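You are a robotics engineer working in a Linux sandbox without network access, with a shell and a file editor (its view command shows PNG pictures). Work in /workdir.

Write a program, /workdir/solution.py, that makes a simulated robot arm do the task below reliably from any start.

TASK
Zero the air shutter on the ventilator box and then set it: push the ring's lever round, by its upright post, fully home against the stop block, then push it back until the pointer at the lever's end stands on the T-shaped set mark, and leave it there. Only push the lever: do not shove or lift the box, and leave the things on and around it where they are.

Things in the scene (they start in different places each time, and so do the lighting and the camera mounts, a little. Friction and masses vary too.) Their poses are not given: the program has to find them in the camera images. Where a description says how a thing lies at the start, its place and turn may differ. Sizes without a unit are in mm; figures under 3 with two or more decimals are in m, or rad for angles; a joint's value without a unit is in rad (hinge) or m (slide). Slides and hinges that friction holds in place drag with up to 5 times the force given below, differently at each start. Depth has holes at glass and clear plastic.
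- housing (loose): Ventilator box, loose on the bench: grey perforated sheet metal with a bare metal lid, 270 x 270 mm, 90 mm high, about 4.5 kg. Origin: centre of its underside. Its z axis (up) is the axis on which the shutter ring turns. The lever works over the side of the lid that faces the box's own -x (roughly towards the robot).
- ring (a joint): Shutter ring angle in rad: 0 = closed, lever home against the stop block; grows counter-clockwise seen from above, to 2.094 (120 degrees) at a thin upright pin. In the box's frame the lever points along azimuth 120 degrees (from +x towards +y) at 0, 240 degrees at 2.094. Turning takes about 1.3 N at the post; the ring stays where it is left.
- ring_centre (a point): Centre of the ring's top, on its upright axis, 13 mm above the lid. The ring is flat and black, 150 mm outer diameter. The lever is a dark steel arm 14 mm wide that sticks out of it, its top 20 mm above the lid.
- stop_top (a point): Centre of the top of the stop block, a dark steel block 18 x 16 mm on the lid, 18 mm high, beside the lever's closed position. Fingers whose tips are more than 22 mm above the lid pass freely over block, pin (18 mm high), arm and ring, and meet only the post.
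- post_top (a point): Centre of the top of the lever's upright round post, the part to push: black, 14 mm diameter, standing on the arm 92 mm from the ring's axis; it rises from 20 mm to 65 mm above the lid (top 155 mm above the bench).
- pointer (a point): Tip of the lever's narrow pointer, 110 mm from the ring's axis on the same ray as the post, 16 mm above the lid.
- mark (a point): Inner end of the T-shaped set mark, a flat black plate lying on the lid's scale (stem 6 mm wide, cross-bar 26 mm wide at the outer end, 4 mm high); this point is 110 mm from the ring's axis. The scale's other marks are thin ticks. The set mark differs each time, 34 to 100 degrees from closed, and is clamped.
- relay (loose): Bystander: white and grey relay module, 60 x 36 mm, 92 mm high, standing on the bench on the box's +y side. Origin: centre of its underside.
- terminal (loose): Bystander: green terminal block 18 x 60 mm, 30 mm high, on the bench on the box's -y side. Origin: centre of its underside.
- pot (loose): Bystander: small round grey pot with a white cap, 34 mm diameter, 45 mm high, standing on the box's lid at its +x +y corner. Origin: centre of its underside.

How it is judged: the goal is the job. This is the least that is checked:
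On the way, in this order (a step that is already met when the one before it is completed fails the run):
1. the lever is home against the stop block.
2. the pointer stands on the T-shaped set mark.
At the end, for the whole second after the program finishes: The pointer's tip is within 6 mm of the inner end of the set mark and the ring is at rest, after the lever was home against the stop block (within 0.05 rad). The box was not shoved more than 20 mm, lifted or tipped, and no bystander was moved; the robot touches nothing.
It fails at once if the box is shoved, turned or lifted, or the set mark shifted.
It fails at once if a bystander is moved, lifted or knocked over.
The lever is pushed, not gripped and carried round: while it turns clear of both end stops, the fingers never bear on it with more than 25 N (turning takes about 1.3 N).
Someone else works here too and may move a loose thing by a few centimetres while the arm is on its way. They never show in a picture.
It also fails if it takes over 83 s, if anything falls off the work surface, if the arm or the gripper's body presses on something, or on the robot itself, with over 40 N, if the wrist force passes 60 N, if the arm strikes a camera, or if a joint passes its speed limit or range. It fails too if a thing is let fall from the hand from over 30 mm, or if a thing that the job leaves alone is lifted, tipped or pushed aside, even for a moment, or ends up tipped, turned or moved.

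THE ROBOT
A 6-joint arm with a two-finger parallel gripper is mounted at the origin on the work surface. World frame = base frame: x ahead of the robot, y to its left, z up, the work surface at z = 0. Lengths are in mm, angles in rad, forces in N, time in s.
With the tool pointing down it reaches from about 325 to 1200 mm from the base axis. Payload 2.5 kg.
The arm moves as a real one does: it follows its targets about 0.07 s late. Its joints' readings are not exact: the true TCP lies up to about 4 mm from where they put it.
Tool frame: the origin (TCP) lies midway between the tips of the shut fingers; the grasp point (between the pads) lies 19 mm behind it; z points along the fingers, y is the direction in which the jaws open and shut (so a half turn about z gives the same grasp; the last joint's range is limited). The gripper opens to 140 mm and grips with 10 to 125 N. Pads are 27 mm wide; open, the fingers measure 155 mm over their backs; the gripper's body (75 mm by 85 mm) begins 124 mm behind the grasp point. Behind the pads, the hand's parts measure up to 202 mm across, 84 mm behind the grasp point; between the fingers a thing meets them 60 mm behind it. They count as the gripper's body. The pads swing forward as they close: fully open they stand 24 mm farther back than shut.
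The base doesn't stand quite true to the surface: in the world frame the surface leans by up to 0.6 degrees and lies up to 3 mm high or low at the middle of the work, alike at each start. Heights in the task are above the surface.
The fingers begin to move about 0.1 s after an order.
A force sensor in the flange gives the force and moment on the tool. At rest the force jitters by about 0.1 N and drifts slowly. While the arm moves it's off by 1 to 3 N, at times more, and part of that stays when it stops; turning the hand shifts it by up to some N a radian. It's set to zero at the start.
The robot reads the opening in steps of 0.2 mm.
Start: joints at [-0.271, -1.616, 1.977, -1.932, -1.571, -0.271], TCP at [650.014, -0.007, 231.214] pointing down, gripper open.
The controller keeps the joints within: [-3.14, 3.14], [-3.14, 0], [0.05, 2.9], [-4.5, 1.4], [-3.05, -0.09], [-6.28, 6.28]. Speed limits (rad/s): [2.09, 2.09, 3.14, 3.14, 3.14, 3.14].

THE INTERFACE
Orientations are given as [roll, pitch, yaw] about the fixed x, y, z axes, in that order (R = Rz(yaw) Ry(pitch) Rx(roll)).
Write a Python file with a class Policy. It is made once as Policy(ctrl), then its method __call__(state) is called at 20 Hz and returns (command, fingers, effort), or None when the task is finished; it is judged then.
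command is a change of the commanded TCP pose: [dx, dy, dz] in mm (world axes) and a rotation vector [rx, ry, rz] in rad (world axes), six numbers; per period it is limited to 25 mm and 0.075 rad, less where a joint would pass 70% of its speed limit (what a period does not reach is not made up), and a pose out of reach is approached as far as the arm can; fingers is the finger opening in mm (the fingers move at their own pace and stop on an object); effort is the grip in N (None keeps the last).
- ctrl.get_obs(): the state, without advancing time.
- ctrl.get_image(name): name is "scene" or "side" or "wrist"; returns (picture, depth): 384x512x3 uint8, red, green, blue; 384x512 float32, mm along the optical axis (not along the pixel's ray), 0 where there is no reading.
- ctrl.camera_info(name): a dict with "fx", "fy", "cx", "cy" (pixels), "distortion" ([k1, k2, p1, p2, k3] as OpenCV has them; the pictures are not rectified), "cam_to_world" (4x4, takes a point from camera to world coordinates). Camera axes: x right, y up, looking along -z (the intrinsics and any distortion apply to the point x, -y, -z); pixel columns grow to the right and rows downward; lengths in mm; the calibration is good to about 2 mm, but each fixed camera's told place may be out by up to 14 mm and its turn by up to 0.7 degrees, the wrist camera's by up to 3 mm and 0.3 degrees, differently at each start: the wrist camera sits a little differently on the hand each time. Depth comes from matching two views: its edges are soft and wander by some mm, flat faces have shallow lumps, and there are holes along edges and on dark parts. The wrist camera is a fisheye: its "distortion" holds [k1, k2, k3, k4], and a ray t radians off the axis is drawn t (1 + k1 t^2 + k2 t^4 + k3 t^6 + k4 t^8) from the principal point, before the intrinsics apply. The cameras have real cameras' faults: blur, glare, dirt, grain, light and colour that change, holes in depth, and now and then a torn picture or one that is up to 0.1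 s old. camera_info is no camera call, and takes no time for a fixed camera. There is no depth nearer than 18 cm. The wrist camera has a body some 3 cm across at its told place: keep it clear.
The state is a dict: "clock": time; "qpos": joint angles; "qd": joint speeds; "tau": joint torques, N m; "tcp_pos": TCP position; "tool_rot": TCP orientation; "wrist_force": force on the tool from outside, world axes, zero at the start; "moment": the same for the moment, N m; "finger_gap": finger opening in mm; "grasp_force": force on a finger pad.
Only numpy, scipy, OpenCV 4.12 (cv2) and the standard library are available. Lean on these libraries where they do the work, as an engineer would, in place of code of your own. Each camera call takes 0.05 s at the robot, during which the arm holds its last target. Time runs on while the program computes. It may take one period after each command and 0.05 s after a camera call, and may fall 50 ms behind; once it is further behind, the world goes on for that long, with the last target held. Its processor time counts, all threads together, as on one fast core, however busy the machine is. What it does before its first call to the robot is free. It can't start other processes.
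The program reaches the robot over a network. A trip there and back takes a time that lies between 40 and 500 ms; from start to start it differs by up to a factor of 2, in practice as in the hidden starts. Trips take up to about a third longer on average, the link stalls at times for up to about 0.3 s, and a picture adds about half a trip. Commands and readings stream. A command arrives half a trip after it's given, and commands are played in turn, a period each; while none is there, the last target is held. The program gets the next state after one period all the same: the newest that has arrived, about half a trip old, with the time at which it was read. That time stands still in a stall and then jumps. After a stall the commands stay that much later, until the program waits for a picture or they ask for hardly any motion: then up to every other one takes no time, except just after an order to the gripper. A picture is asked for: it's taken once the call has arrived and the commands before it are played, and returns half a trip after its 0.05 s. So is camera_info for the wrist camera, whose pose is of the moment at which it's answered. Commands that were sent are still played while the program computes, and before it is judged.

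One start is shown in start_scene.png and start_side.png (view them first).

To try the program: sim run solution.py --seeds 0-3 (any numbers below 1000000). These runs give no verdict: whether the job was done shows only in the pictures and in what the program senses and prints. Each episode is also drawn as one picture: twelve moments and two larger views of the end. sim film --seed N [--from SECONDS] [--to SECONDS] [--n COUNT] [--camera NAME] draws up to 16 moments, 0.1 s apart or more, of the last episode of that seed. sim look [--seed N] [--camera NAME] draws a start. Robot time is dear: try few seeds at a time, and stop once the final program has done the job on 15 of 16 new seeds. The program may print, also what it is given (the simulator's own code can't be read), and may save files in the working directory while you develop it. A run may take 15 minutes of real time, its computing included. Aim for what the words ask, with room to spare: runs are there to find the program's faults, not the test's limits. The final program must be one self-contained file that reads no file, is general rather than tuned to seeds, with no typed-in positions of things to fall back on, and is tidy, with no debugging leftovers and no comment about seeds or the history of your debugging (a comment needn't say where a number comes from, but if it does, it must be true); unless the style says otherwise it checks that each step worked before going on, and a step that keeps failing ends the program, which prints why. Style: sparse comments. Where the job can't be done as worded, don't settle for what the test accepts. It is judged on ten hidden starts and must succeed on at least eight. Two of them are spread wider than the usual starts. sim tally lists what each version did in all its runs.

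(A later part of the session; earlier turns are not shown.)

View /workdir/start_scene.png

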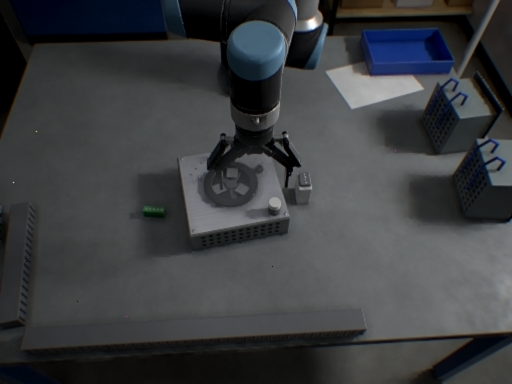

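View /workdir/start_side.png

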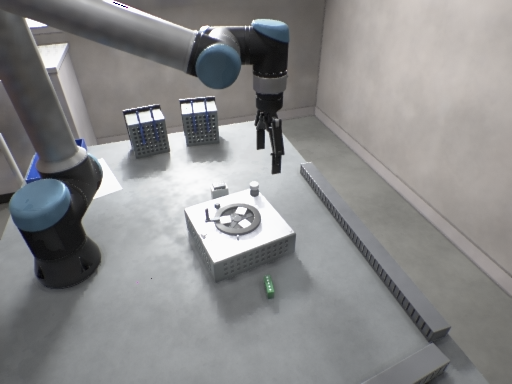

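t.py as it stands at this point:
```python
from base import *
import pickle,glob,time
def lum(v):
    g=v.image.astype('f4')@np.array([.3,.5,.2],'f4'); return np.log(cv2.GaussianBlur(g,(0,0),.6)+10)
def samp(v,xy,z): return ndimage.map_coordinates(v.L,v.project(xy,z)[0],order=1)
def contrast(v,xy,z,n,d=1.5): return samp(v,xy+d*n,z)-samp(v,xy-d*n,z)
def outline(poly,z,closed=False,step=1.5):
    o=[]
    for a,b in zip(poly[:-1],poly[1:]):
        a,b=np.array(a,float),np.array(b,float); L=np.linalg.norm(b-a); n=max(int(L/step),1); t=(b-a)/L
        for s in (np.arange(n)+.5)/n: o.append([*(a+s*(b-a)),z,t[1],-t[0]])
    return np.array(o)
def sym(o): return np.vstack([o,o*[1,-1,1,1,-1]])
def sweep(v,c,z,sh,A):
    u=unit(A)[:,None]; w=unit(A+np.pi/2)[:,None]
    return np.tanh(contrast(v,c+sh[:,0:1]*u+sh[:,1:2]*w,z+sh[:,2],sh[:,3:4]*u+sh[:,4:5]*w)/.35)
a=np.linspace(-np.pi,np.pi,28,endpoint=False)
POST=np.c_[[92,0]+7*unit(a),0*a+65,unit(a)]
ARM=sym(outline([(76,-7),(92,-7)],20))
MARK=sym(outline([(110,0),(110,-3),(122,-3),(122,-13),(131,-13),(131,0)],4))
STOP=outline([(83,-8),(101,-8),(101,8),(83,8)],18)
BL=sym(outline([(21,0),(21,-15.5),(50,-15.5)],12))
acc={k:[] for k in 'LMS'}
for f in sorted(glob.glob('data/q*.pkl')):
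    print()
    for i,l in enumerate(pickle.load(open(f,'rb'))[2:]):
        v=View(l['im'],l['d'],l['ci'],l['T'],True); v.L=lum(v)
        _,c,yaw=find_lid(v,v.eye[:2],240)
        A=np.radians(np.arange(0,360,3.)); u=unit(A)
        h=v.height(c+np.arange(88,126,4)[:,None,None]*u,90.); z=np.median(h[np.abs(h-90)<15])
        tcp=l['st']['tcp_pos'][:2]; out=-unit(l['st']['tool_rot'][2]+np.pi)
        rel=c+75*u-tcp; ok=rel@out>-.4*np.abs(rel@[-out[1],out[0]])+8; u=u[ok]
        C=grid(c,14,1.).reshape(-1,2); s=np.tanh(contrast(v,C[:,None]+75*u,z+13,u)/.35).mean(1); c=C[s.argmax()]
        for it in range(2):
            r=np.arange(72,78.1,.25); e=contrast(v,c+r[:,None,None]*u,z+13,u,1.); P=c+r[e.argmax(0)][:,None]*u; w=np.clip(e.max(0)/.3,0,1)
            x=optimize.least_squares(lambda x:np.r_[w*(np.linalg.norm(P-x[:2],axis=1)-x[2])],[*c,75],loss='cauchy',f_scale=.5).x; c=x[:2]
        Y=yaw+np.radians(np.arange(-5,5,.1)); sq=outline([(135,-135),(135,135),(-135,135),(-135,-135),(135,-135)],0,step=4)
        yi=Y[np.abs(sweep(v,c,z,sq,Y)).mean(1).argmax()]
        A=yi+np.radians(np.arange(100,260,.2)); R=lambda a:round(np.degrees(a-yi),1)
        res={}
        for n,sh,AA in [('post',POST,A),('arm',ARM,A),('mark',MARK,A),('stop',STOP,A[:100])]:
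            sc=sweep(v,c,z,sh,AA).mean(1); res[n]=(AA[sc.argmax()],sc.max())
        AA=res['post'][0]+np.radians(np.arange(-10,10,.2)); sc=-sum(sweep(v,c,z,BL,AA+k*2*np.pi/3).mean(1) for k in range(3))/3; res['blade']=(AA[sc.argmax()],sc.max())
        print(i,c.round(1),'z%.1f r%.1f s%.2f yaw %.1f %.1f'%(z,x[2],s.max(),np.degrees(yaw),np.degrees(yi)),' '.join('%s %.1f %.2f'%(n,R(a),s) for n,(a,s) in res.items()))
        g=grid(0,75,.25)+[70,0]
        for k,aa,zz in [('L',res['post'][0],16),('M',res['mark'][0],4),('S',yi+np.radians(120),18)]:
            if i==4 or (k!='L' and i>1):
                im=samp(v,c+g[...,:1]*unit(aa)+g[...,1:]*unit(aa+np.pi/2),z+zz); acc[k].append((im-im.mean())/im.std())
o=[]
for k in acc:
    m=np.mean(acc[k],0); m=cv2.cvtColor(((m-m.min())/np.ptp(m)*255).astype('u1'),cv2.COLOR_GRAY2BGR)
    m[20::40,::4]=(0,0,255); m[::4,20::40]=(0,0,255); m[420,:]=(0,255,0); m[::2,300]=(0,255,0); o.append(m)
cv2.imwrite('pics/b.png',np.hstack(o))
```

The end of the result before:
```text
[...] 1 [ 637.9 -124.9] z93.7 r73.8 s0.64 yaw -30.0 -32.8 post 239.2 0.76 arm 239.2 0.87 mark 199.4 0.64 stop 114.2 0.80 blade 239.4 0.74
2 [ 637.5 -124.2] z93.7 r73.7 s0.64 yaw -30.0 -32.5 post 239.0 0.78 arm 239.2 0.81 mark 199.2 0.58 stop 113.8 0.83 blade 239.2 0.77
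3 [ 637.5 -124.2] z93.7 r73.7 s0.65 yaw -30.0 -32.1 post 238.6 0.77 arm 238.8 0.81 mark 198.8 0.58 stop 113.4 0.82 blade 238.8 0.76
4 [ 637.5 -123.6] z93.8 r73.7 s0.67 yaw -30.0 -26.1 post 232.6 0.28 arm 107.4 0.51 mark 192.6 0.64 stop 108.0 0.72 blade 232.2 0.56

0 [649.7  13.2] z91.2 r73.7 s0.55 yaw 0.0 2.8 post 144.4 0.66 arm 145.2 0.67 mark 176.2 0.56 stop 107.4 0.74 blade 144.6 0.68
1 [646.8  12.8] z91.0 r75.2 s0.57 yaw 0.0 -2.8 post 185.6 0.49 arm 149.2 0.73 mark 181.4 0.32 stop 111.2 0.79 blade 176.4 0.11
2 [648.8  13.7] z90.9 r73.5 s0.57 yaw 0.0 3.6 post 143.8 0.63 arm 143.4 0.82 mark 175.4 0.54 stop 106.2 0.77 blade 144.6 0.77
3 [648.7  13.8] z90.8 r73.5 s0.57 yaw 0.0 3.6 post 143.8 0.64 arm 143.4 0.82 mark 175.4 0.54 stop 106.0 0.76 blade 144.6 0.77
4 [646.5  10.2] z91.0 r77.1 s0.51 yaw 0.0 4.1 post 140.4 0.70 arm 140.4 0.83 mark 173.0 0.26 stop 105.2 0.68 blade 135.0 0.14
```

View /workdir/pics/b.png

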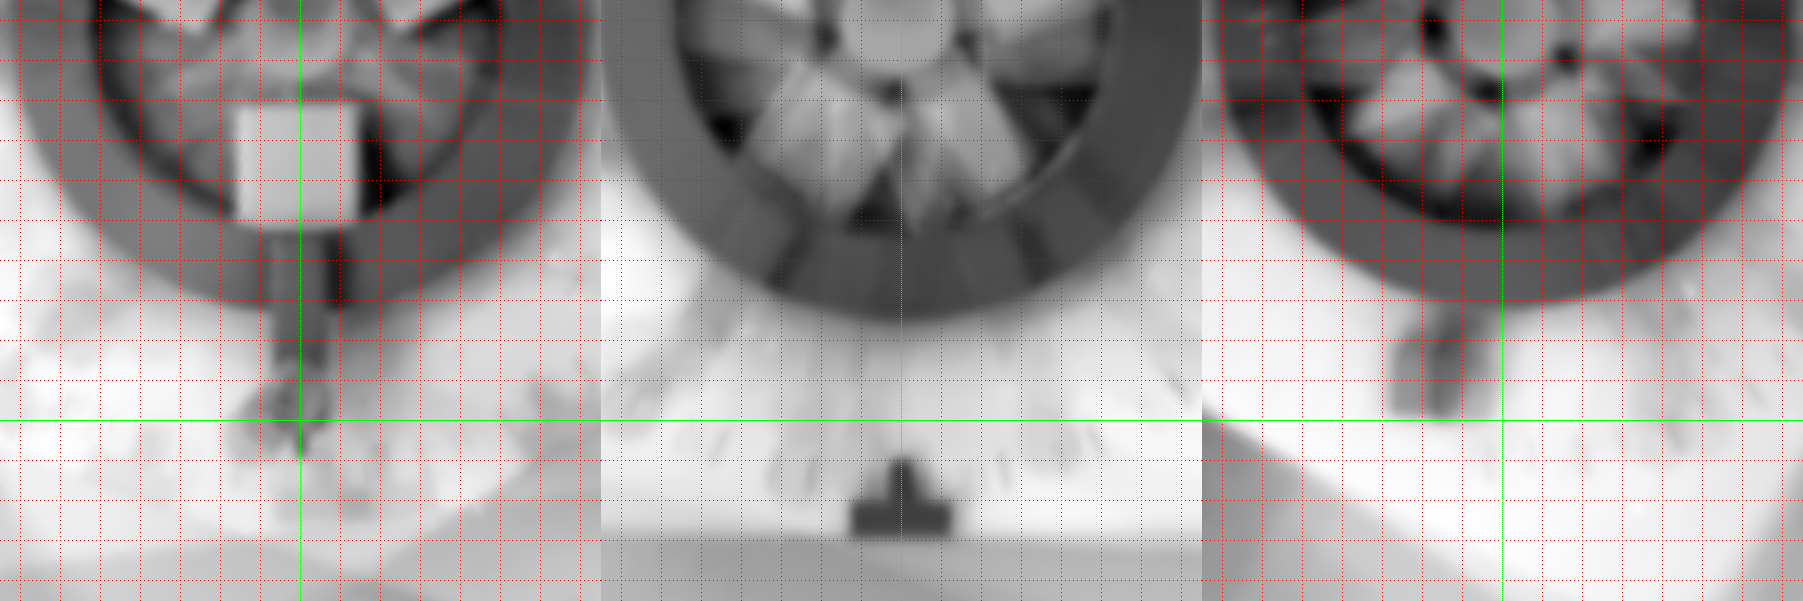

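```bash
cd /workdir; python3 - <<'E'
s=open('t.py').read()
s=s.replace("        A=yi+np.radians(np.arange(100,260,.2))","""        g=grid(0,150,2.); hh=v.height(c+g,z)-z; seen=(abs(hh)<20)*1.-(hh<-45); e=np.maximum(abs(g[...,0]),abs(g[...,1]))
        g2=grid(0,200,2.); hh=v.height(c+g2,z)-z; seen=(abs(hh)<20)*1.-(hh<-45); m=seen!=0; G=g2[m]; S=seen[m]
        def res_(x):
            q=G-x[:2]; return np.tanh((x[3]-np.maximum(abs(q@unit(x[2])),abs(q@unit(x[2]+np.pi/2))))/3)-S
        e=np.maximum(abs(G@unit(yaw)),abs(G@unit(yaw+np.pi/2))); m=abs(e-135)<20; G=G[m];S=S[m]
        xx=optimize.least_squares(res_,[0,0,yaw,135],x_scale=[1,1,.01,1]).x; yi=xx[2]
        best=max((np.abs(sweep(v,c,z,sq*[k/135,k/135,1,1,1],Y)).mean(1).max(),k,np.degrees(Y[np.abs(sweep(v,c,z,sq*[k/135,k/135,1,1,1],Y)).mean(1).argmax()])) for k in np.arange(128,138,.5))
        print('   depth',xx[[0,1,3]].round(1),round(np.degrees(yi),1),'img',np.round(best,2))
        A=yi+np.radians(np.arange(100,260,.2))""")
s=s.replace("acc={k:[] for k in 'LMS'}","acc={k:[] for k in 'LBS'}").replace("('M',res['mark'][0],4)","('B',yi+np.pi,0)")
open('t2.py','w').write(s)
E
python3 t2.py
```

View /workdir/pics/b.png

```text

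   depth [1.000e-01 1.000e-01 1.329e+02] -8.9 img [  0.42 130.5   -8.9 ]
0 [552.1   6.1] z90.4 r74.6 s0.58 yaw -9.0 -8.9 post 151.0 0.73 arm 151.4 0.88 mark 182.4 0.71 stop 110.2 0.81 blade 152.2 0.74
   depth [ -0.2   0.5 132.8] -8.9 img [  0.43 131.    -9.2 ]
1 [552.3   6.5] z90.9 r74.5 s0.62 yaw -9.0 -8.9 post 151.4 0.76 arm 110.2 0.85 mark 182.8 0.70 stop 110.4 0.84 blade 152.4 0.81
   depth [ -0.6   0.2 132. ] -8.9 img [  0.45 131.    -9.1 ]
2 [552.    7.2] z91.1 r74.3 s0.60 yaw -9.0 -8.9 post 151.4 0.77 arm 151.6 0.90 mark 183.0 0.69 stop 110.6 0.88 blade 152.6 0.86
   depth [ -0.4   0.3 132. ] -8.8 img [  0.45 131.    -9.1 ]
3 [551.9   7.2] z91.2 r74.3 s0.60 yaw -9.0 -8.8 post 151.2 0.76 arm 151.6 0.90 mark 182.8 0.67 stop 110.6 0.88 blade 152.4 0.86
   depth [-8.000e-01 -1.000e-01  1.323e+02] -8.9 img [  0.5 131.   -9.1]
4 [551.9   7.9] z91.4 r74.1 s0.53 yaw -9.0 -8.9 post 151.4 0.84 arm 151.6 0.90 mark 183.4 0.69 stop 111.4 0.74 blade 152.0 0.66

   depth [  0.    0.7 131.8] -7.4 img [  0.38 130.    -7.3 ]
0 [542.1 -42.7] z93.3 r73.5 s0.40 yaw -6.0 -7.4 post 201.0 0.35 arm 199.6 0.59 mark 202.8 0.37 stop 110.6 0.65 blade 199.6 0.71
   depth [ -0.4   0.  131.2] -7.2 img [  0.41 130.    -7.4 ]
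1 [541.7 -42.6] z92.9 r73.7 s0.44 yaw -6.0 -7.2 post 201.6 0.33 arm 199.6 0.62 mark 202.6 0.42 stop 110.4 0.68 blade 199.4 0.68
   depth [ -0.7   0.2 130.7] -7.2 img [  0.39 130.    -7.3 ]
2 [541.2 -42.5] z92.7 r73.5 s0.35 yaw -6.0 -7.2 post 200.4 0.32 arm 199.6 0.48 mark 202.8 0.30 stop 110.6 0.59 blade 199.4 0.56
   depth [ -0.6   0.3 130.7] -7.3 img [  0.39 130.    -7.3 ]
3 [541.1 -42.5] z92.7 r73.5 s0.34 yaw -9.0 -7.3 post 200.6 0.33 arm 199.6 0.48 mark 202.8 0.30 stop 110.8 0.59 blade 199.4 0.56
   depth [ -0.3   0.3 131. ] -7.4 img [  0.39 129.5   -7.5 ]
4 [540.4 -41.9] z92.8 r73.3 s0.31 yaw -6.0 -7.4 post 199.8 0.47 arm 200.2 0.27 mark 202.8 0.38 stop 110.8 0.50 blade 199.4 0.53

   depth [ -0.3   0.5 132.5] -9.3 img [  0.45 130.5   -9.3 ]
0 [693.5 104.9] z88.3 r73.9 s0.60 yaw -9.0 -9.3 post 200.0 0.75 arm 200.0 0.80 mark 179.2 0.74 stop 110.6 0.76 blade 200.6 0.83
   depth [ -0.3   0.7 131.9] -9.1 img [  0.48 130.5   -9.3 ]
1 [693.1 105.2] z88.3 r73.9 s0.65 yaw -9.0 -9.1 post 200.0 0.75 arm 199.8 0.81 mark 179.2 0.72 stop 110.6 0.78 blade 200.6 0.86
   depth [-5.000e-01  1.000e-01  1.316e+02] -9.1 img [  0.48 130.5   -9.1 ]
2 [692.9 105.7] z88.4 r74.0 s0.65 yaw -9.0 -9.1 post 200.0 0.81 arm 200.0 0.86 mark 179.2 0.69 stop 110.8 0.77 blade 200.2 0.87
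   depth [-8.000e-01 -1.000e-01  1.316e+02] -9.2 img [  0.49 130.5   -9.1 ]
3 [692.9 105.7] z88.4 r73.9 s0.65 yaw -9.0 -9.2 post 200.0 0.81 arm 200.2 0.86 mark 179.2 0.68 stop 110.8 0.77 blade 200.2 0.87
   depth [ -1.2   0.2 131.7] -9.0 img [  0.48 130.5   -9.3 ]
4 [692.4 106.5] z88.5 r73.6 s0.62 yaw -9.0 -9.0 post 200.0 0.86 arm 113.0 0.56 mark 179.2 0.69 stop 111.2 0.74 blade 199.6 0.71

   depth [ 1.100e+00 -1.000e-01  1.329e+02] 23.1 img [  0.45 131.5   23.3 ]
0 [670.1  45.6] z89.4 r74.4 s0.63 yaw 24.0 23.1 post 172.2 0.73 arm 172.4 0.66 mark 182.0 0.57 stop 110.4 0.64 blade 172.6 0.77
   depth [  0.7  -0.  132.7] 23.1 img [  0.47 131.    23.2 ]
1 [670.  46.] z89.7 r74.3 s0.67 yaw 24.0 23.1 post 172.2 0.75 arm 172.2 0.79 mark 182.0 0.54 stop 110.6 0.65 blade 172.6 0.83
   depth [0.000e+00 1.000e-01 1.322e+02] 23.2 img [  0.43 130.5   23.1 ]
2 [669.7  46.3] z90.0 r74.2 s0.68 yaw 24.0 23.2 post 172.0 0.78 arm 172.2 0.85 mark 181.8 0.63 stop 110.4 0.62 blade 172.4 0.85
   depth [ 0.000e+00 -1.000e-01  1.322e+02] 23.2 img [  0.44 130.5   23.1 ]
3 [669.7  46.3] z90.0 r74.2 s0.68 yaw 24.0 23.2 post 172.0 0.78 arm 172.2 0.85 mark 181.8 0.62 stop 110.4 0.63 blade 172.4 0.85
   depth [1.000e-01 1.000e-01 1.322e+02] 23.1 img [  0.41 130.5   23.  ]
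4 [669.1  46.5] z90.1 r74.3 s0.54 yaw 24.0 23.1 post 172.2 0.88 arm 172.2 0.61 mark 181.6 0.62 stop 110.8 0.44 blade 172.4 0.70

   depth [ 1.000e-01 -3.000e-01  1.321e+02] -29.4 img [  0.44 130.   -29.3 ]
0 [ 638.1 -125.1] z93.9 r73.7 s0.56 yaw -30.0 -29.4 post 236.0 0.70 arm 236.0 0.81 mark 196.0 0.72 stop 110.6 0.78 blade 236.0 0.75
   depth [ -0.5  -0.  132. ] -29.5 img [  0.4 130.5 -29.5]
1 [ 637.9 -124.9] z93.7 r73.8 s0.64 yaw -30.0 -29.5 post 235.8 0.76 arm 235.8 0.87 mark 196.0 0.64 stop 110.8 0.80 blade 236.0 0.74
   depth [-6.000e-01  1.000e-01  1.315e+02] -29.4 img [  0.39 130.5  -29.4 ]
2 [ 637.5 -124.2] z93.7 r73.7 s0.64 yaw -30.0 -29.4 post 236.0 0.78 arm 236.0 0.81 mark 196.0 0.58 stop 110.6 0.82 blade 236.2 0.77
   depth [-7.000e-01  1.000e-01  1.312e+02] -29.5 img [  0.39 130.5  -29.4 ]
3 [ 637.5 -124.2] z93.7 r73.7 s0.65 yaw -30.0 -29.5 post 236.0 0.77 arm 236.0 0.81 mark 196.0 0.58 stop 110.8 0.82 blade 236.2 0.76
   depth [ -1.6   0.7 131.4] -29.3 img [  0.34 131.   -28.9 ]
4 [ 637.5 -123.6] z93.8 r73.7 s0.67 yaw -30.0 -29.3 post 235.8 0.28 arm 110.6 0.51 mark 196.0 0.64 stop 111.4 0.72 blade 235.4 0.56

   depth [6.000e-01 1.000e-01 1.318e+02] -0.3 img [  0.56 130.    -0.4 ]
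0 [649.7  13.2] z91.2 r73.7 s0.55 yaw 0.0 -0.3 post 147.4 0.66 arm 148.2 0.67 mark 179.2 0.56 stop 110.4 0.74 blade 147.8 0.68
   depth [  2.9   0.7 131.6] -0.4 img [  0.49 129.5    0.2 ]
1 [646.8  12.8] z91.0 r75.2 s0.57 yaw 0.0 -0.4 post 183.2 0.49 arm 146.8 0.73 mark 179.0 0.32 stop 109.0 0.79 blade 174.0 0.11
   depth [ 4.000e-01 -1.000e-01  1.312e+02] -0.4 img [  0.53 129.5   -0.2 ]
2 [648.8  13.7] z90.9 r73.5 s0.57 yaw 0.0 -0.4 post 147.8 0.63 arm 147.4 0.82 mark 179.4 0.54 stop 110.2 0.77 blade 148.6 0.77
   depth [  0.   -0.3 131.1] -0.3 img [  0.53 130.    -0.2 ]
3 [648.7  13.8] z90.8 r73.5 s0.57 yaw 0.0 -0.3 post 147.8 0.64 arm 147.2 0.82 mark 179.4 0.54 stop 110.0 0.76 blade 148.4 0.77
   depth [  1.4   4.  131.3] -0.5 img [  0.4 128.   -0.8]
4 [646.5  10.2] z91.0 r77.1 s0.51 yaw 0.0 -0.5 post 145.0 0.69 arm 145.0 0.83 mark 177.6 0.26 stop 109.8 0.68 blade 139.6 0.14
```

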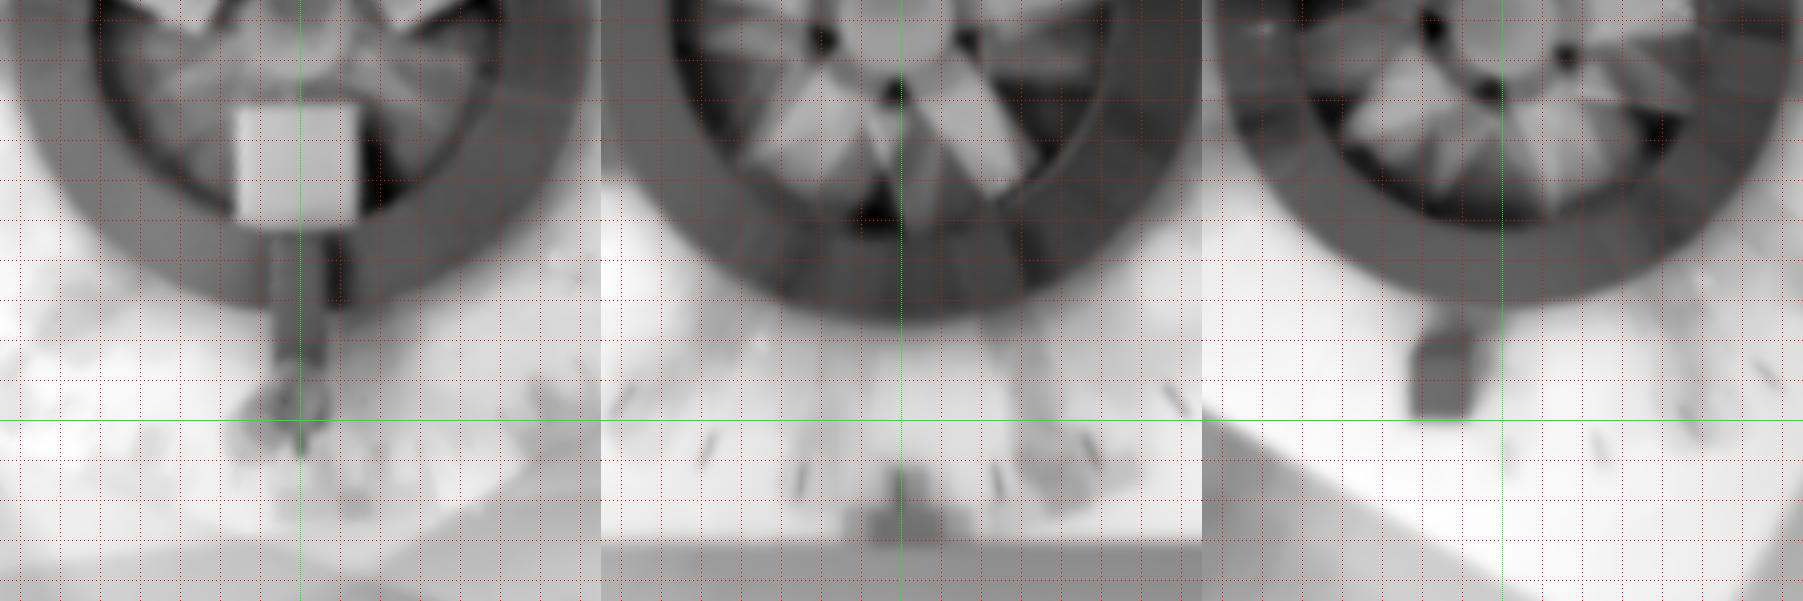

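```bash
cd /workdir; cat > solution.py <<'E'
"""Push the shutter lever home, then onto the set mark, with the backs of the shut fingers.

Angles on the box are ring angles: 0 at the stop block, growing counter-clockwise.
"""
from typing import NamedTuple

import cv2
import numpy as np
from scipy import ndimage, optimize
from scipy.spatial.transform import Rotation

cv2.setNumThreads(1)

DEG = np.pi / 180
PERIOD = 0.05
LAST_STROKE_TIME = 70.0

LID_HEIGHT = 90.0
LID_HALF = 132.0  # of the lid plate as it shows in depth
HOME_AZIMUTH = (120 - 360) * DEG  # this winding keeps the last joint inside its range
POST_RADIUS = 92.0
POINTER_RADIUS = 110.0
CONTACT_LEAD = np.arcsin((7.0 + 7.5) / POST_RADIUS)  # half the post plus one finger

# Fingertip heights over the lid, and radii along the hand's own ray.
PUSH_HEIGHT, HOVER_HEIGHT, SURVEY_HEIGHT = 40.0, 85.0, 105.0
PUSH_RADIUS, LOOK_RADIUS, SURVEY_RADIUS = 91.0, -15.0, -90.0

CLEARANCE = 6 * DEG
HOME_STANDOFF = 7 * DEG
HOME_OVERRUN = 1.5 * DEG
HOME_TOLERANCE = 1.2 * DEG
MARK_STANDOFF = 16 * DEG
MARK_TOLERANCE = 1.5 / POINTER_RADIUS

TRAVEL_SPEED, PUSH_SPEED, CREEP_SPEED, TURN_SPEED = 200.0, 45.0, 1.5, 0.9
GUARD_FORCE = 18.0
STOP_FORCE = 3.0
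GRIP = 30.0


class Failure(Exception):
    pass


class Box(NamedTuple):
    centre: np.ndarray
    lid: float
    yaw: float

    def azimuth(self, angle):
        return self.yaw + HOME_AZIMUTH + angle

    def hand_pose(self, angle, radius, height):
        """x, y, z and heading of the hand, with its camera facing away from the ring's axis."""
        heading = self.azimuth(angle)
        return np.r_[self.centre + radius * unit(heading), self.lid + height, heading]

    def shift_from(self, other):
        return np.linalg.norm(self.centre - other.centre) + POST_RADIUS * abs(self.yaw - other.yaw)


def unit(angle):
    return np.stack([np.cos(angle), np.sin(angle)], -1)


def grid(centre, half, step):
    ticks = np.arange(-half, half + step / 2, step)
    return np.stack(np.meshgrid(ticks, ticks, indexing="ij"), -1) + centre


def square_norm(xy, yaw):
    return np.maximum(np.abs(xy @ unit(yaw)), np.abs(xy @ unit(yaw + np.pi / 2)))


def edges(corners, height):
    """Rows of (along, across, height, normal); the normal points right, to the brighter side."""
    rows = []
    corners = np.array(corners, float)
    for a, b in zip(corners[:-1], corners[1:]):
        length = np.linalg.norm(b - a)
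        count = max(int(length / 1.5), 1)
        along, across = (b - a) / length
        rows += [[*(a + (i + 0.5) / count * (b - a)), height, across, -along] for i in range(count)]
    return np.array(rows)


def mirrored(rows):
    return np.vstack([rows, rows * [1, -1, 1, 1, -1]])


# Outlines in the frame of a ray from the ring's axis.
POST = edges([POST_RADIUS, 0] + 7 * unit(np.linspace(-0.7, 0.7, 21) * np.pi), 65)
ARM = mirrored(edges([(76, -7), (92, -7)], 20))
BLADE = mirrored(edges([(51, -15), (21, -15), (21, 0)], 12))[::3]
LEVER = np.vstack([POST, ARM, BLADE])
MARK = mirrored(edges([(110, 0), (110, -3), (121, -3), (121, -13), (130, -13), (130, -5)], 4))
STOP = edges([(82, -23), (100, -23), (100, -7), (82, -7)], 18)


class View:
    def __init__(self, picture, depth, info, pose, fisheye):
        grey = picture.astype(np.float32) @ np.float32([0.3, 0.5, 0.2])
        self.brightness = np.log(cv2.GaussianBlur(grey, (0, 0), 0.6) + 10)
        self.depth, self.fisheye = depth, fisheye
        self.matrix = np.array([[info["fx"], 0, info["cx"]], [0, info["fy"], info["cy"]], [0, 0, 1.0]])
        self.distortion = np.array(info["distortion"], float)
        self.axes, self.eye = pose[:3, :3] * [1, -1, -1], pose[:3, 3]

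    def project(self, xy, z):
        """Pixel rows and columns of world points, and their depths."""
        world = np.concatenate([xy, np.broadcast_to(z, xy.shape[:-1])[..., None]], -1)
        local = ((world - self.eye) @ self.axes).reshape(1, -1, 3)
        local[..., 2] = np.maximum(local[..., 2], 1.0)
        zero = np.zeros(3)
        if self.fisheye:
            pixels = cv2.fisheye.distortPoints(local[..., :2] / local[..., 2:], self.matrix, self.distortion[:4])
        else:
            pixels = cv2.projectPoints(local, zero, zero, self.matrix, self.distortion)[0]
        return np.moveaxis(pixels.reshape(xy.shape)[..., ::-1], -1, 0), local[..., 2].reshape(xy.shape[:-1])

    def relief(self, xy, z):
        """Height over z of the surface seen along the rays through the points; NaN in holes."""
        pixels, distance = self.project(xy, z)
        depth = ndimage.map_coordinates(self.depth, pixels, order=0)
        return np.where(depth > 0, (self.eye[2] - z) * (1 - depth / distance), np.nan)

    def lid_evidence(self, xy, z):
        """+1 on a surface at height z, -1 where the ray passes well below it, else 0."""
        relief = self.relief(xy, z)
        return (np.abs(relief) < 28).astype(np.float32) - (relief < -45)

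    def match(self, box, outline, angles):
        """How well the outline fits the picture at each ring angle, from -1 to 1."""
        along = unit(box.azimuth(angles))[:, None]
        across = unit(box.azimuth(angles) + np.pi / 2)[:, None]
        xy = box.centre + outline[:, 0:1] * along + outline[:, 1:2] * across
        step = 1.5 * (outline[:, 3:4] * along + outline[:, 4:5] * across)
        pixels, _ = self.project(np.stack([xy + step, xy - step]), box.lid + outline[:, 2])
        bright, dark = ndimage.map_coordinates(self.brightness, pixels, order=1)
        return np.tanh((bright - dark) / 0.35).mean(1)


def search_lid(view, around, reach):
    """The best lid-sized square in depth, as (score, box); its yaw is open by quarter turns."""
    step = 6.0
    xy = grid(around, reach, step)
    evidence = view.lid_evidence(xy, LID_HEIGHT)
    offsets = grid(0, 28 * step, step)
    fits = []
    for yaw in np.arange(-45, 45, 3) * DEG:
        size = square_norm(offsets, yaw)
        kernel = np.clip((LID_HALF - size) / step, -1, 1) * (size < LID_HALF + 30)
        scores = cv2.filter2D(evidence, -1, kernel / np.abs(kernel).sum(), borderType=cv2.BORDER_CONSTANT)
        _, score, _, (column, row) = cv2.minMaxLoc(scores)
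        fits.append((score, Box(xy[row, column], LID_HEIGHT, yaw)))
    return max(fits, key=lambda fit: fit[0])


def fit_lid(view, expected):
    """The box fitted to the lid's edges in depth, or None if they do not make its square."""
    _, box = search_lid(view, expected.centre, 240)
    for _ in range(2):
        offsets = grid(0, 210, 2.0)
        offsets = offsets[np.abs(square_norm(offsets, box.yaw) - LID_HALF) < 20]
        relief = view.relief(box.centre + offsets, box.lid)
        on_lid = (square_norm(offsets, box.yaw) < LID_HALF - 8) & (np.abs(relief) < 15)
        if on_lid.sum() < 200:
            return None
        lid = box.lid + np.median(relief[on_lid])
        evidence = view.lid_evidence(box.centre + offsets, lid)
        offsets, evidence = offsets[evidence != 0], evidence[evidence != 0]

        def misfit(p):
            inside = np.tanh((p[3] - square_norm(offsets - p[:2], p[2])) / 3)
            return np.r_[inside - evidence, 2 * (p[3] - LID_HALF)]

        fit = optimize.least_squares(misfit, [0, 0, box.yaw, LID_HALF], x_scale=[1, 1, 0.01, 1], max_nfev=15)
        box = Box(box.centre + fit.x[:2], lid, fit.x[2])
    if np.mean(np.abs(fit.fun) > 1) > 0.06 or abs(fit.x[3] - LID_HALF) > 4:
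        return None
    quarters = np.round((expected.yaw - box.yaw) / (np.pi / 2))
    return box._replace(yaw=box.yaw + quarters * np.pi / 2)


def best_angle(view, box, outline, angles, bonus=0.0):
    scores = view.match(box, outline, angles) + bonus
    fine = angles[scores.argmax()] + np.linspace(-2.5, 2.5, 51) * DEG
    return fine[view.match(box, outline, fine).argmax()], scores.max()


def find_lever(view, box):
    angles = np.arange(-4, 125) * DEG
    tops = box.centre + POST_RADIUS * unit(box.azimuth(angles))
    relief = view.relief(tops[:, None] + grid(0, 3, 3).reshape(-1, 2), box.lid + 65)
    raised = (np.abs(relief) < 25).mean(1)
    return best_angle(view, box, LEVER, angles, 0.25 * raised)


def find_mark(view, box):
    return best_angle(view, box, MARK, np.arange(30, 105) * DEG)


def orient(view, box):
    """Settle which side of the square is the lever's."""
    def likeness(turned):
        stop = view.match(turned, STOP, np.zeros(1))[0]
        return stop + find_lever(view, turned)[1] + find_mark(view, turned)[1]

    yaws = box.yaw + np.array([-1, 0, 1]) * np.pi / 2
    return max((box._replace(yaw=yaw) for yaw in yaws if abs(yaw) < 80 * DEG), key=likeness)


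def ease(duration):
    count = int(duration / PERIOD) + 5
    return (1 - np.cos(np.linspace(0, np.pi, count + 1)[1:])) / 2


class Policy:
    def __init__(self, ctrl):
        self.ctrl = ctrl
        self.state = ctrl.get_obs()
        self.pose = np.r_[self.state["tcp_pos"], self.state["tool_rot"][2]]
        self.wrist_info = self.hand_to_camera = None
        self.box = self.lever = None
        self.mark_readings = []
        self.lead = {-1: CONTACT_LEAD, 1: CONTACT_LEAD}  # of the lever over the hand, by push direction
        self.steps = self.run()

    def __call__(self, state):
        self.state = state
        return next(self.steps, None)

    def run(self):
        try:
            yield from self.survey()
            yield from self.zero_lever()
            yield from self.set_lever()
        except Failure as failure:
            print(f"Gave up: {failure}")
        if self.box is not None:
            yield from self.travel(np.r_[self.pose[:2], self.box.lid + SURVEY_HEIGHT, self.pose[3]])
        yield from self.hold(6)

    # The job

    def survey(self):
        self.wrist_info = self.ctrl.camera_info("wrist")
        self.hand_to_camera = np.linalg.inv(self.tool_frame()) @ self.wrist_info["cam_to_world"]
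        self.box = self.locate_roughly()
        for _ in range(4):
            aimed_at = self.box
            yield from self.travel(aimed_at.hand_pose(60 * DEG, SURVEY_RADIUS, SURVEY_HEIGHT))
            view = yield from self.look_at_box()
            self.box = orient(view, self.box)
            if self.box.shift_from(aimed_at) < 50 and self.read_dial(view):
                return
        raise Failure("the lever was not found on the box")

    def zero_lever(self):
        yield from self.descend_beside_post()
        if self.lever > HOME_STANDOFF:
            yield from self.stroke(-1, HOME_STANDOFF)
        for _ in range(3):
            if self.lever > 2 * HOME_STANDOFF:
                yield from self.stroke(-1, HOME_STANDOFF)
                continue
            felt = yield from self.stroke(-1, -HOME_OVERRUN, creep_from=3 * DEG)
            if self.lever < HOME_TOLERANCE:
                print(f"Lever home at {self.lever / DEG:.1f} deg, stop {'felt' if felt else 'seen only'}")
                return
        raise Failure(f"the lever stays {self.lever / DEG:.1f} deg off the stop block")

    def set_lever(self):
        yield from self.stroke(1, self.mark() - MARK_STANDOFF)
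        for _ in range(5):
            miss = self.mark() - self.lever
            if abs(miss) < MARK_TOLERANCE or self.state["clock"] > LAST_STROKE_TIME:
                break
            yield from self.stroke(1 if miss > 0 else -1, self.mark())
        miss = abs(self.mark() - self.lever)
        if miss > 2 * MARK_TOLERANCE:
            raise Failure(f"the pointer stays {miss * POINTER_RADIUS:.1f} mm off the mark")
        print(f"Pointer {miss * POINTER_RADIUS:.1f} mm from the mark at {self.mark() / DEG:.1f} deg")

    def descend_beside_post(self):
        """Come down next to the post, starting again if the box is moved meanwhile."""
        angle = self.lever + CONTACT_LEAD + CLEARANCE
        for _ in range(4):
            for height in (HOVER_HEIGHT, PUSH_HEIGHT):
                aimed_at = self.box
                arrived = yield from self.travel(aimed_at.hand_pose(angle, PUSH_RADIUS, height), guarded=True)
                if not arrived:
                    break
                yield from self.look_at_box()
                if self.box.shift_from(aimed_at) > 8:
                    print(f"The box has moved {self.box.shift_from(aimed_at):.0f} mm")
                    break
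            else:
                return
            yield from self.travel(np.r_[self.pose[:2], self.box.lid + HOVER_HEIGHT, self.pose[3]])
        raise Failure("could not come down beside the post")

    def stroke(self, direction, goal, creep_from=None):
        """Push the lever to the goal, draw back over the ring and measure where it stands.

        From the angle creep_from on, feel for the stop block; returns whether it was felt.
        """
        behind = direction * self.lead[direction]
        start = self.lever - behind - direction * CLEARANCE
        yield from self.come_alongside(start)
        if creep_from is None:
            free = yield from self.swing(goal - behind)
            felt = False
        else:
            free = yield from self.swing(min(creep_from, self.lever) - behind)
            felt = free and (yield from self.creep(goal - behind))
        reached = self.hand_angle()
        yield from self.swing(reached - direction * CLEARANCE / 2, guarded=False)
        yield from self.travel(self.box.hand_pose(self.hand_angle(), LOOK_RADIUS, PUSH_HEIGHT))
        yield from self.look_at_lever()
        lead = direction * (self.lever - reached)
        if free and abs(lead - CONTACT_LEAD) < CLEARANCE:
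            self.lead[direction] = lead
        return felt

    def come_alongside(self, angle):
        """Reach the post's circle at the angle, from inside the ring unless already there."""
        path = [PUSH_RADIUS]
        if np.linalg.norm(self.pose[:2] - self.box.centre) < PUSH_RADIUS / 2:
            path.insert(0, LOOK_RADIUS)
        for radius in path:
            if not (yield from self.travel(self.box.hand_pose(angle, radius, PUSH_HEIGHT), guarded=True)):
                raise Failure("the fingers met something on the way to the post")

    # Seeing

    def tool_frame(self):
        self.state = self.ctrl.get_obs()
        frame = np.eye(4)
        frame[:3, :3] = Rotation.from_euler("xyz", self.state["tool_rot"]).as_matrix()
        frame[:3, 3] = self.state["tcp_pos"]
        return frame

    def locate_roughly(self):
        for name in ("scene", "side") * 2:
            info = self.ctrl.camera_info(name)
            view = View(*self.ctrl.get_image(name), info, np.array(info["cam_to_world"]), fisheye=False)
            score, box = search_lid(view, self.pose[:2], 480)
            if score > 0.55:
                return box
        raise Failure("the fixed cameras do not show the box")

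    def look_at_box(self):
        for _ in range(4):
            yield from self.hold(5)
            picture, depth = self.ctrl.get_image("wrist")
            tool = self.tool_frame()
            if np.linalg.norm(tool[:3, 3] - self.pose[:3]) > 2:
                problem = "the arm does not reach its target"
                continue
            view = View(picture, depth, self.wrist_info, tool @ self.hand_to_camera, fisheye=True)
            box = fit_lid(view, self.box)
            if box is not None:
                self.box = box
                return view
            problem = "the wrist camera does not show the lid"
        raise Failure(problem)

    def look_at_lever(self):
        for _ in range(4):
            view = yield from self.look_at_box()
            if self.read_dial(view):
                return
            aside = self.box.hand_pose(self.hand_angle() + 10 * DEG, 2 * LOOK_RADIUS, PUSH_HEIGHT)
            yield from self.travel(aside)
        raise Failure("the wrist camera does not show the lever")

    def read_dial(self, view):
        lever, score = find_lever(view, self.box)
        if score < 0.35:
            return False
        self.lever = lever
        mark, score = find_mark(view, self.box)
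        if score > 0.2 and abs(mark - lever) > MARK_STANDOFF - 4 * DEG:
            self.mark_readings.append(mark)
        return True

    def mark(self):
        """The mean of the largest group of readings that agree."""
        readings = np.array(self.mark_readings)
        agree = np.abs(readings[:, None] - readings) < DEG
        if not len(readings) or agree.sum(1).max() < 2:
            raise Failure("the set mark was not seen twice in one place")
        return readings[agree[agree.sum(1).argmax()]].mean()

    # Moving

    def hand_angle(self):
        return self.pose[3] - self.box.azimuth(0)

    def command(self, pose):
        change, self.pose = pose - self.pose, pose
        return np.r_[change[:3], 0, 0, change[3]], 0.0, GRIP

    def hold(self, periods):
        for _ in range(periods):
            yield self.command(self.pose)

    def follow(self, poses, guarded):
        """Returns False if stopped by an unexpected force."""
        rest = np.array(self.state["wrist_force"])
        for pose in poses:
            if guarded and np.linalg.norm(self.state["wrist_force"] - rest) > GUARD_FORCE:
                print("Stopped by an unexpected force")
                return False
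            yield self.command(pose)
        return True

    def travel(self, target, guarded=False):
        change = target - self.pose
        duration = max(np.linalg.norm(change[:3]) / TRAVEL_SPEED, abs(change[3]) / TURN_SPEED)
        return (yield from self.follow(self.pose + ease(duration)[:, None] * change, guarded))

    def swing(self, angle, guarded=True):
        start = self.hand_angle()
        angles = start + ease(abs(angle - start) * POST_RADIUS / PUSH_SPEED) * (angle - start)
        return (yield from self.follow((self.box.hand_pose(a, PUSH_RADIUS, PUSH_HEIGHT) for a in angles), guarded))

    def creep(self, limit):
        """Inch clockwise until the force rises over the ring's drag; False if the limit comes first."""
        yield from self.hold(8)
        step = CREEP_SPEED * PERIOD / POST_RADIUS
        angles = np.r_[np.arange(self.hand_angle(), limit, -step), [limit] * 10]
        backwards = unit(self.pose[3] + np.pi / 2)
        forces = []
        for angle in angles:
            yield self.command(self.box.hand_pose(angle, PUSH_RADIUS, PUSH_HEIGHT))
            forces.append(self.state["wrist_force"][:2] @ backwards)
            if len(forces) > 20 and min(forces[-2:]) > np.median(forces[10:]) + STOP_FORCE:
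                return True
        return False
E
cat > t.py <<'E'
from solution import *
import pickle,glob,time
for f in sorted(glob.glob('data/q*.pkl')):
    print()
    for i,l in enumerate(pickle.load(open(f,'rb'))):
        t=time.process_time()
        v=View(l['im'],l['d'],l['ci'],l['T'],i>1)
        if i<2: print(search_lid(v,np.array([650,0]),480),time.process_time()-t); continue
        b=fit_lid(v,Box(v.eye[:2],90,0))
        L=find_lever(v,b);M=find_mark(v,b); t=time.process_time()-t
        lk=[v.match(x,STOP,np.zeros(1))[0]+find_lever(v,x)[1]+find_mark(v,x)[1] for x in [b._replace(yaw=b.yaw+k*np.pi/2) for k in(-1,0,1)]]
        print(i,b.centre.round(1),'%.1f %.1f lever %.1f %.2f mark %.1f %.2f  t%.2f'%(b.lid,b.yaw/DEG,L[0]/DEG,L[1],M[0]/DEG,M[1],t),np.round(lk,2))
E
python3 t.py
```

```text

(0.7642195224761963, Box(centre=array([578.,   6.]), lid=90.0, yaw=np.float64(-0.20943951023931956))) 0.073662275
(0.8132079839706421, Box(centre=array([548., -24.]), lid=90.0, yaw=np.float64(-0.15707963267948966))) 0.07211619600000008
2 [552.3   6.1] 90.5 -8.9 lever 31.3 1.12 mark 62.5 0.68  t0.12 [1.13 2.6  0.32]
3 [552.1   7.1] 91.0 -8.9 lever 31.3 1.09 mark 63.1 0.70  t0.12 [1.17 2.66 0.36]
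4 [551.6   7.3] 91.2 -8.9 lever 31.4 1.17 mark 63.0 0.70  t0.11 [1.25 2.76 0.37]
5 [551.5   7.5] 91.2 -8.9 lever 31.3 1.17 mark 63.0 0.69  t0.11 [1.27 2.75 0.38]
6 [551.1   7.9] 91.3 -8.8 lever 30.9 1.15 mark 63.2 0.69  t0.10 [1.5  2.56 0.44]

(0.7698363661766052, Box(centre=array([560., -30.]), lid=90.0, yaw=np.float64(-0.10471975511965978))) 0.10831254600000007
(0.7007697224617004, Box(centre=array([542., -72.]), lid=90.0, yaw=np.float64(-0.15707963267948966))) 0.1051415320000002
2 [542.1 -42. ] 93.4 -7.3 lever 80.1 0.78 mark 83.0 0.43  t0.11 [0.34 1.85 0.54]
3 [541.4 -42.5] 93.0 -7.2 lever 79.6 0.77 mark 82.7 0.45  t0.11 [0.28 1.89 0.48]
4 [540.7 -42.4] 92.8 -7.3 lever 80.1 0.68 mark 83.0 0.34  t0.12 [0.17 1.59 0.37]
5 [540.8 -42.3] 92.7 -7.4 lever 80.2 0.68 mark 83.0 0.35  t0.11 [0.17 1.61 0.38]
6 [540.  -41.5] 92.9 -7.3 lever 80.0 0.69 mark 82.9 0.46  t0.11 [0.26 1.63 0.54]

(0.8442283868789673, Box(centre=array([686., 108.]), lid=90.0, yaw=np.float64(-0.15707963267948966))) 0.1041398309999999
(0.7754721641540527, Box(centre=array([674.,  60.]), lid=90.0, yaw=np.float64(-0.20943951023931956))) 0.1087302160000001
2 [693.2 105.4] 88.3 -9.2 lever 80.2 1.09 mark 59.4 0.74  t0.11 [0.32 2.59 0.8 ]
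3 [692.8 105.8] 88.3 -9.1 lever 80.3 1.10 mark 59.5 0.72  t0.07 [0.08 2.6  0.83]
4 [692.5 105.8] 88.3 -9.1 lever 80.1 1.13 mark 59.2 0.72  t0.09 [0.17 2.62 0.73]
5 [692.2 105.6] 88.3 -9.2 lever 80.0 1.11 mark 59.1 0.70  t0.12 [0.16 2.58 0.71]
6 [691.3 106.8] 88.6 -9.0 lever 80.4 0.95 mark 59.2 0.65  t0.11 [0.24 2.3  0.97]

(0.9371217489242554, Box(centre=array([686.,  48.]), lid=90.0, yaw=np.float64(0.3665191429188092))) 0.10421305900000011
(0.821195125579834, Box(centre=array([656.,  12.]), lid=90.0, yaw=np.float64(0.3665191429188092))) 0.11394721400000041
2 [671.1  45.5] 89.4 23.1 lever 52.0 1.01 mark 61.8 0.54  t0.12 [0.37 2.19 0.36]
3 [670.8  46. ] 89.8 23.0 lever 52.2 1.00 mark 61.9 0.55  t0.11 [0.43 2.21 0.42]
4 [669.8  46.4] 90.0 23.1 lever 52.3 1.04 mark 61.9 0.67  t0.12 [0.39 2.35 0.41]
5 [669.7  46.1] 90.0 23.2 lever 52.0 1.04 mark 61.7 0.65  t0.12 [0.39 2.31 0.41]
6 [669.2  46.5] 90.2 23.1 lever 52.2 0.96 mark 61.7 0.68  t0.12 [0.67 2.1  0.42]

(0.8679080605506897, Box(centre=array([ 656., -126.]), lid=90.0, yaw=np.float64(-0.5235987755982988))) 0.09742700100000068
(0.7898743152618408, Box(centre=array([ 626., -144.]), lid=90.0, yaw=np.float64(-0.5235987755982988))) 0.10745288599999991
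2 [ 638.3 -125.5] 93.9 -29.4 lever 115.5 1.03 mark 75.7 0.75  t0.12 [0.39 2.59 1.02]
3 [ 637.4 -124.9] 93.9 -29.4 lever 115.9 1.06 mark 75.9 0.67  t0.11 [0.41 2.57 1.02]
4 [ 637.1 -124.1] 93.7 -29.4 lever 116.1 1.02 mark 76.1 0.61  t0.11 [0.38 2.48 1.01]
5 [ 637.  -124.1] 93.7 -29.4 lever 116.1 1.02 mark 76.1 0.60  t0.11 [0.38 2.47 1.  ]
6 [ 636.  -122.9] 93.9 -29.3 lever 116.4 0.66 mark 76.0 0.52  t0.11 [0.85 1.88 0.72]

(0.873148500919342, Box(centre=array([662.,   6.]), lid=90.0, yaw=np.float64(0.0))) 0.10798926600000058
(0.7128750681877136, Box(centre=array([638., -18.]), lid=90.0, yaw=np.float64(0.0))) 0.10854003800000012
2 [650.2  13.2] 91.2 -0.2 lever 27.9 1.00 mark 59.2 0.64  t0.12 [0.98 2.37 0.26]
3 [649.5  13.6] 91.0 -0.5 lever 28.1 1.01 mark 59.6 0.63  t0.11 [0.76 2.42 0.31]
4 [649.4  13.6] 90.9 -0.4 lever 27.6 1.09 mark 59.4 0.70  t0.12 [1.08 2.58 0.33]
5 [648.8  13.5] 90.8 -0.3 lever 27.3 1.05 mark 59.3 0.68  t0.11 [1.07 2.45 0.32]
6 [647.8  14.3] 90.9 -0.4 lever 27.5 0.94 mark 59.6 0.55  t0.10 [0.92 2.25 0.39]
```

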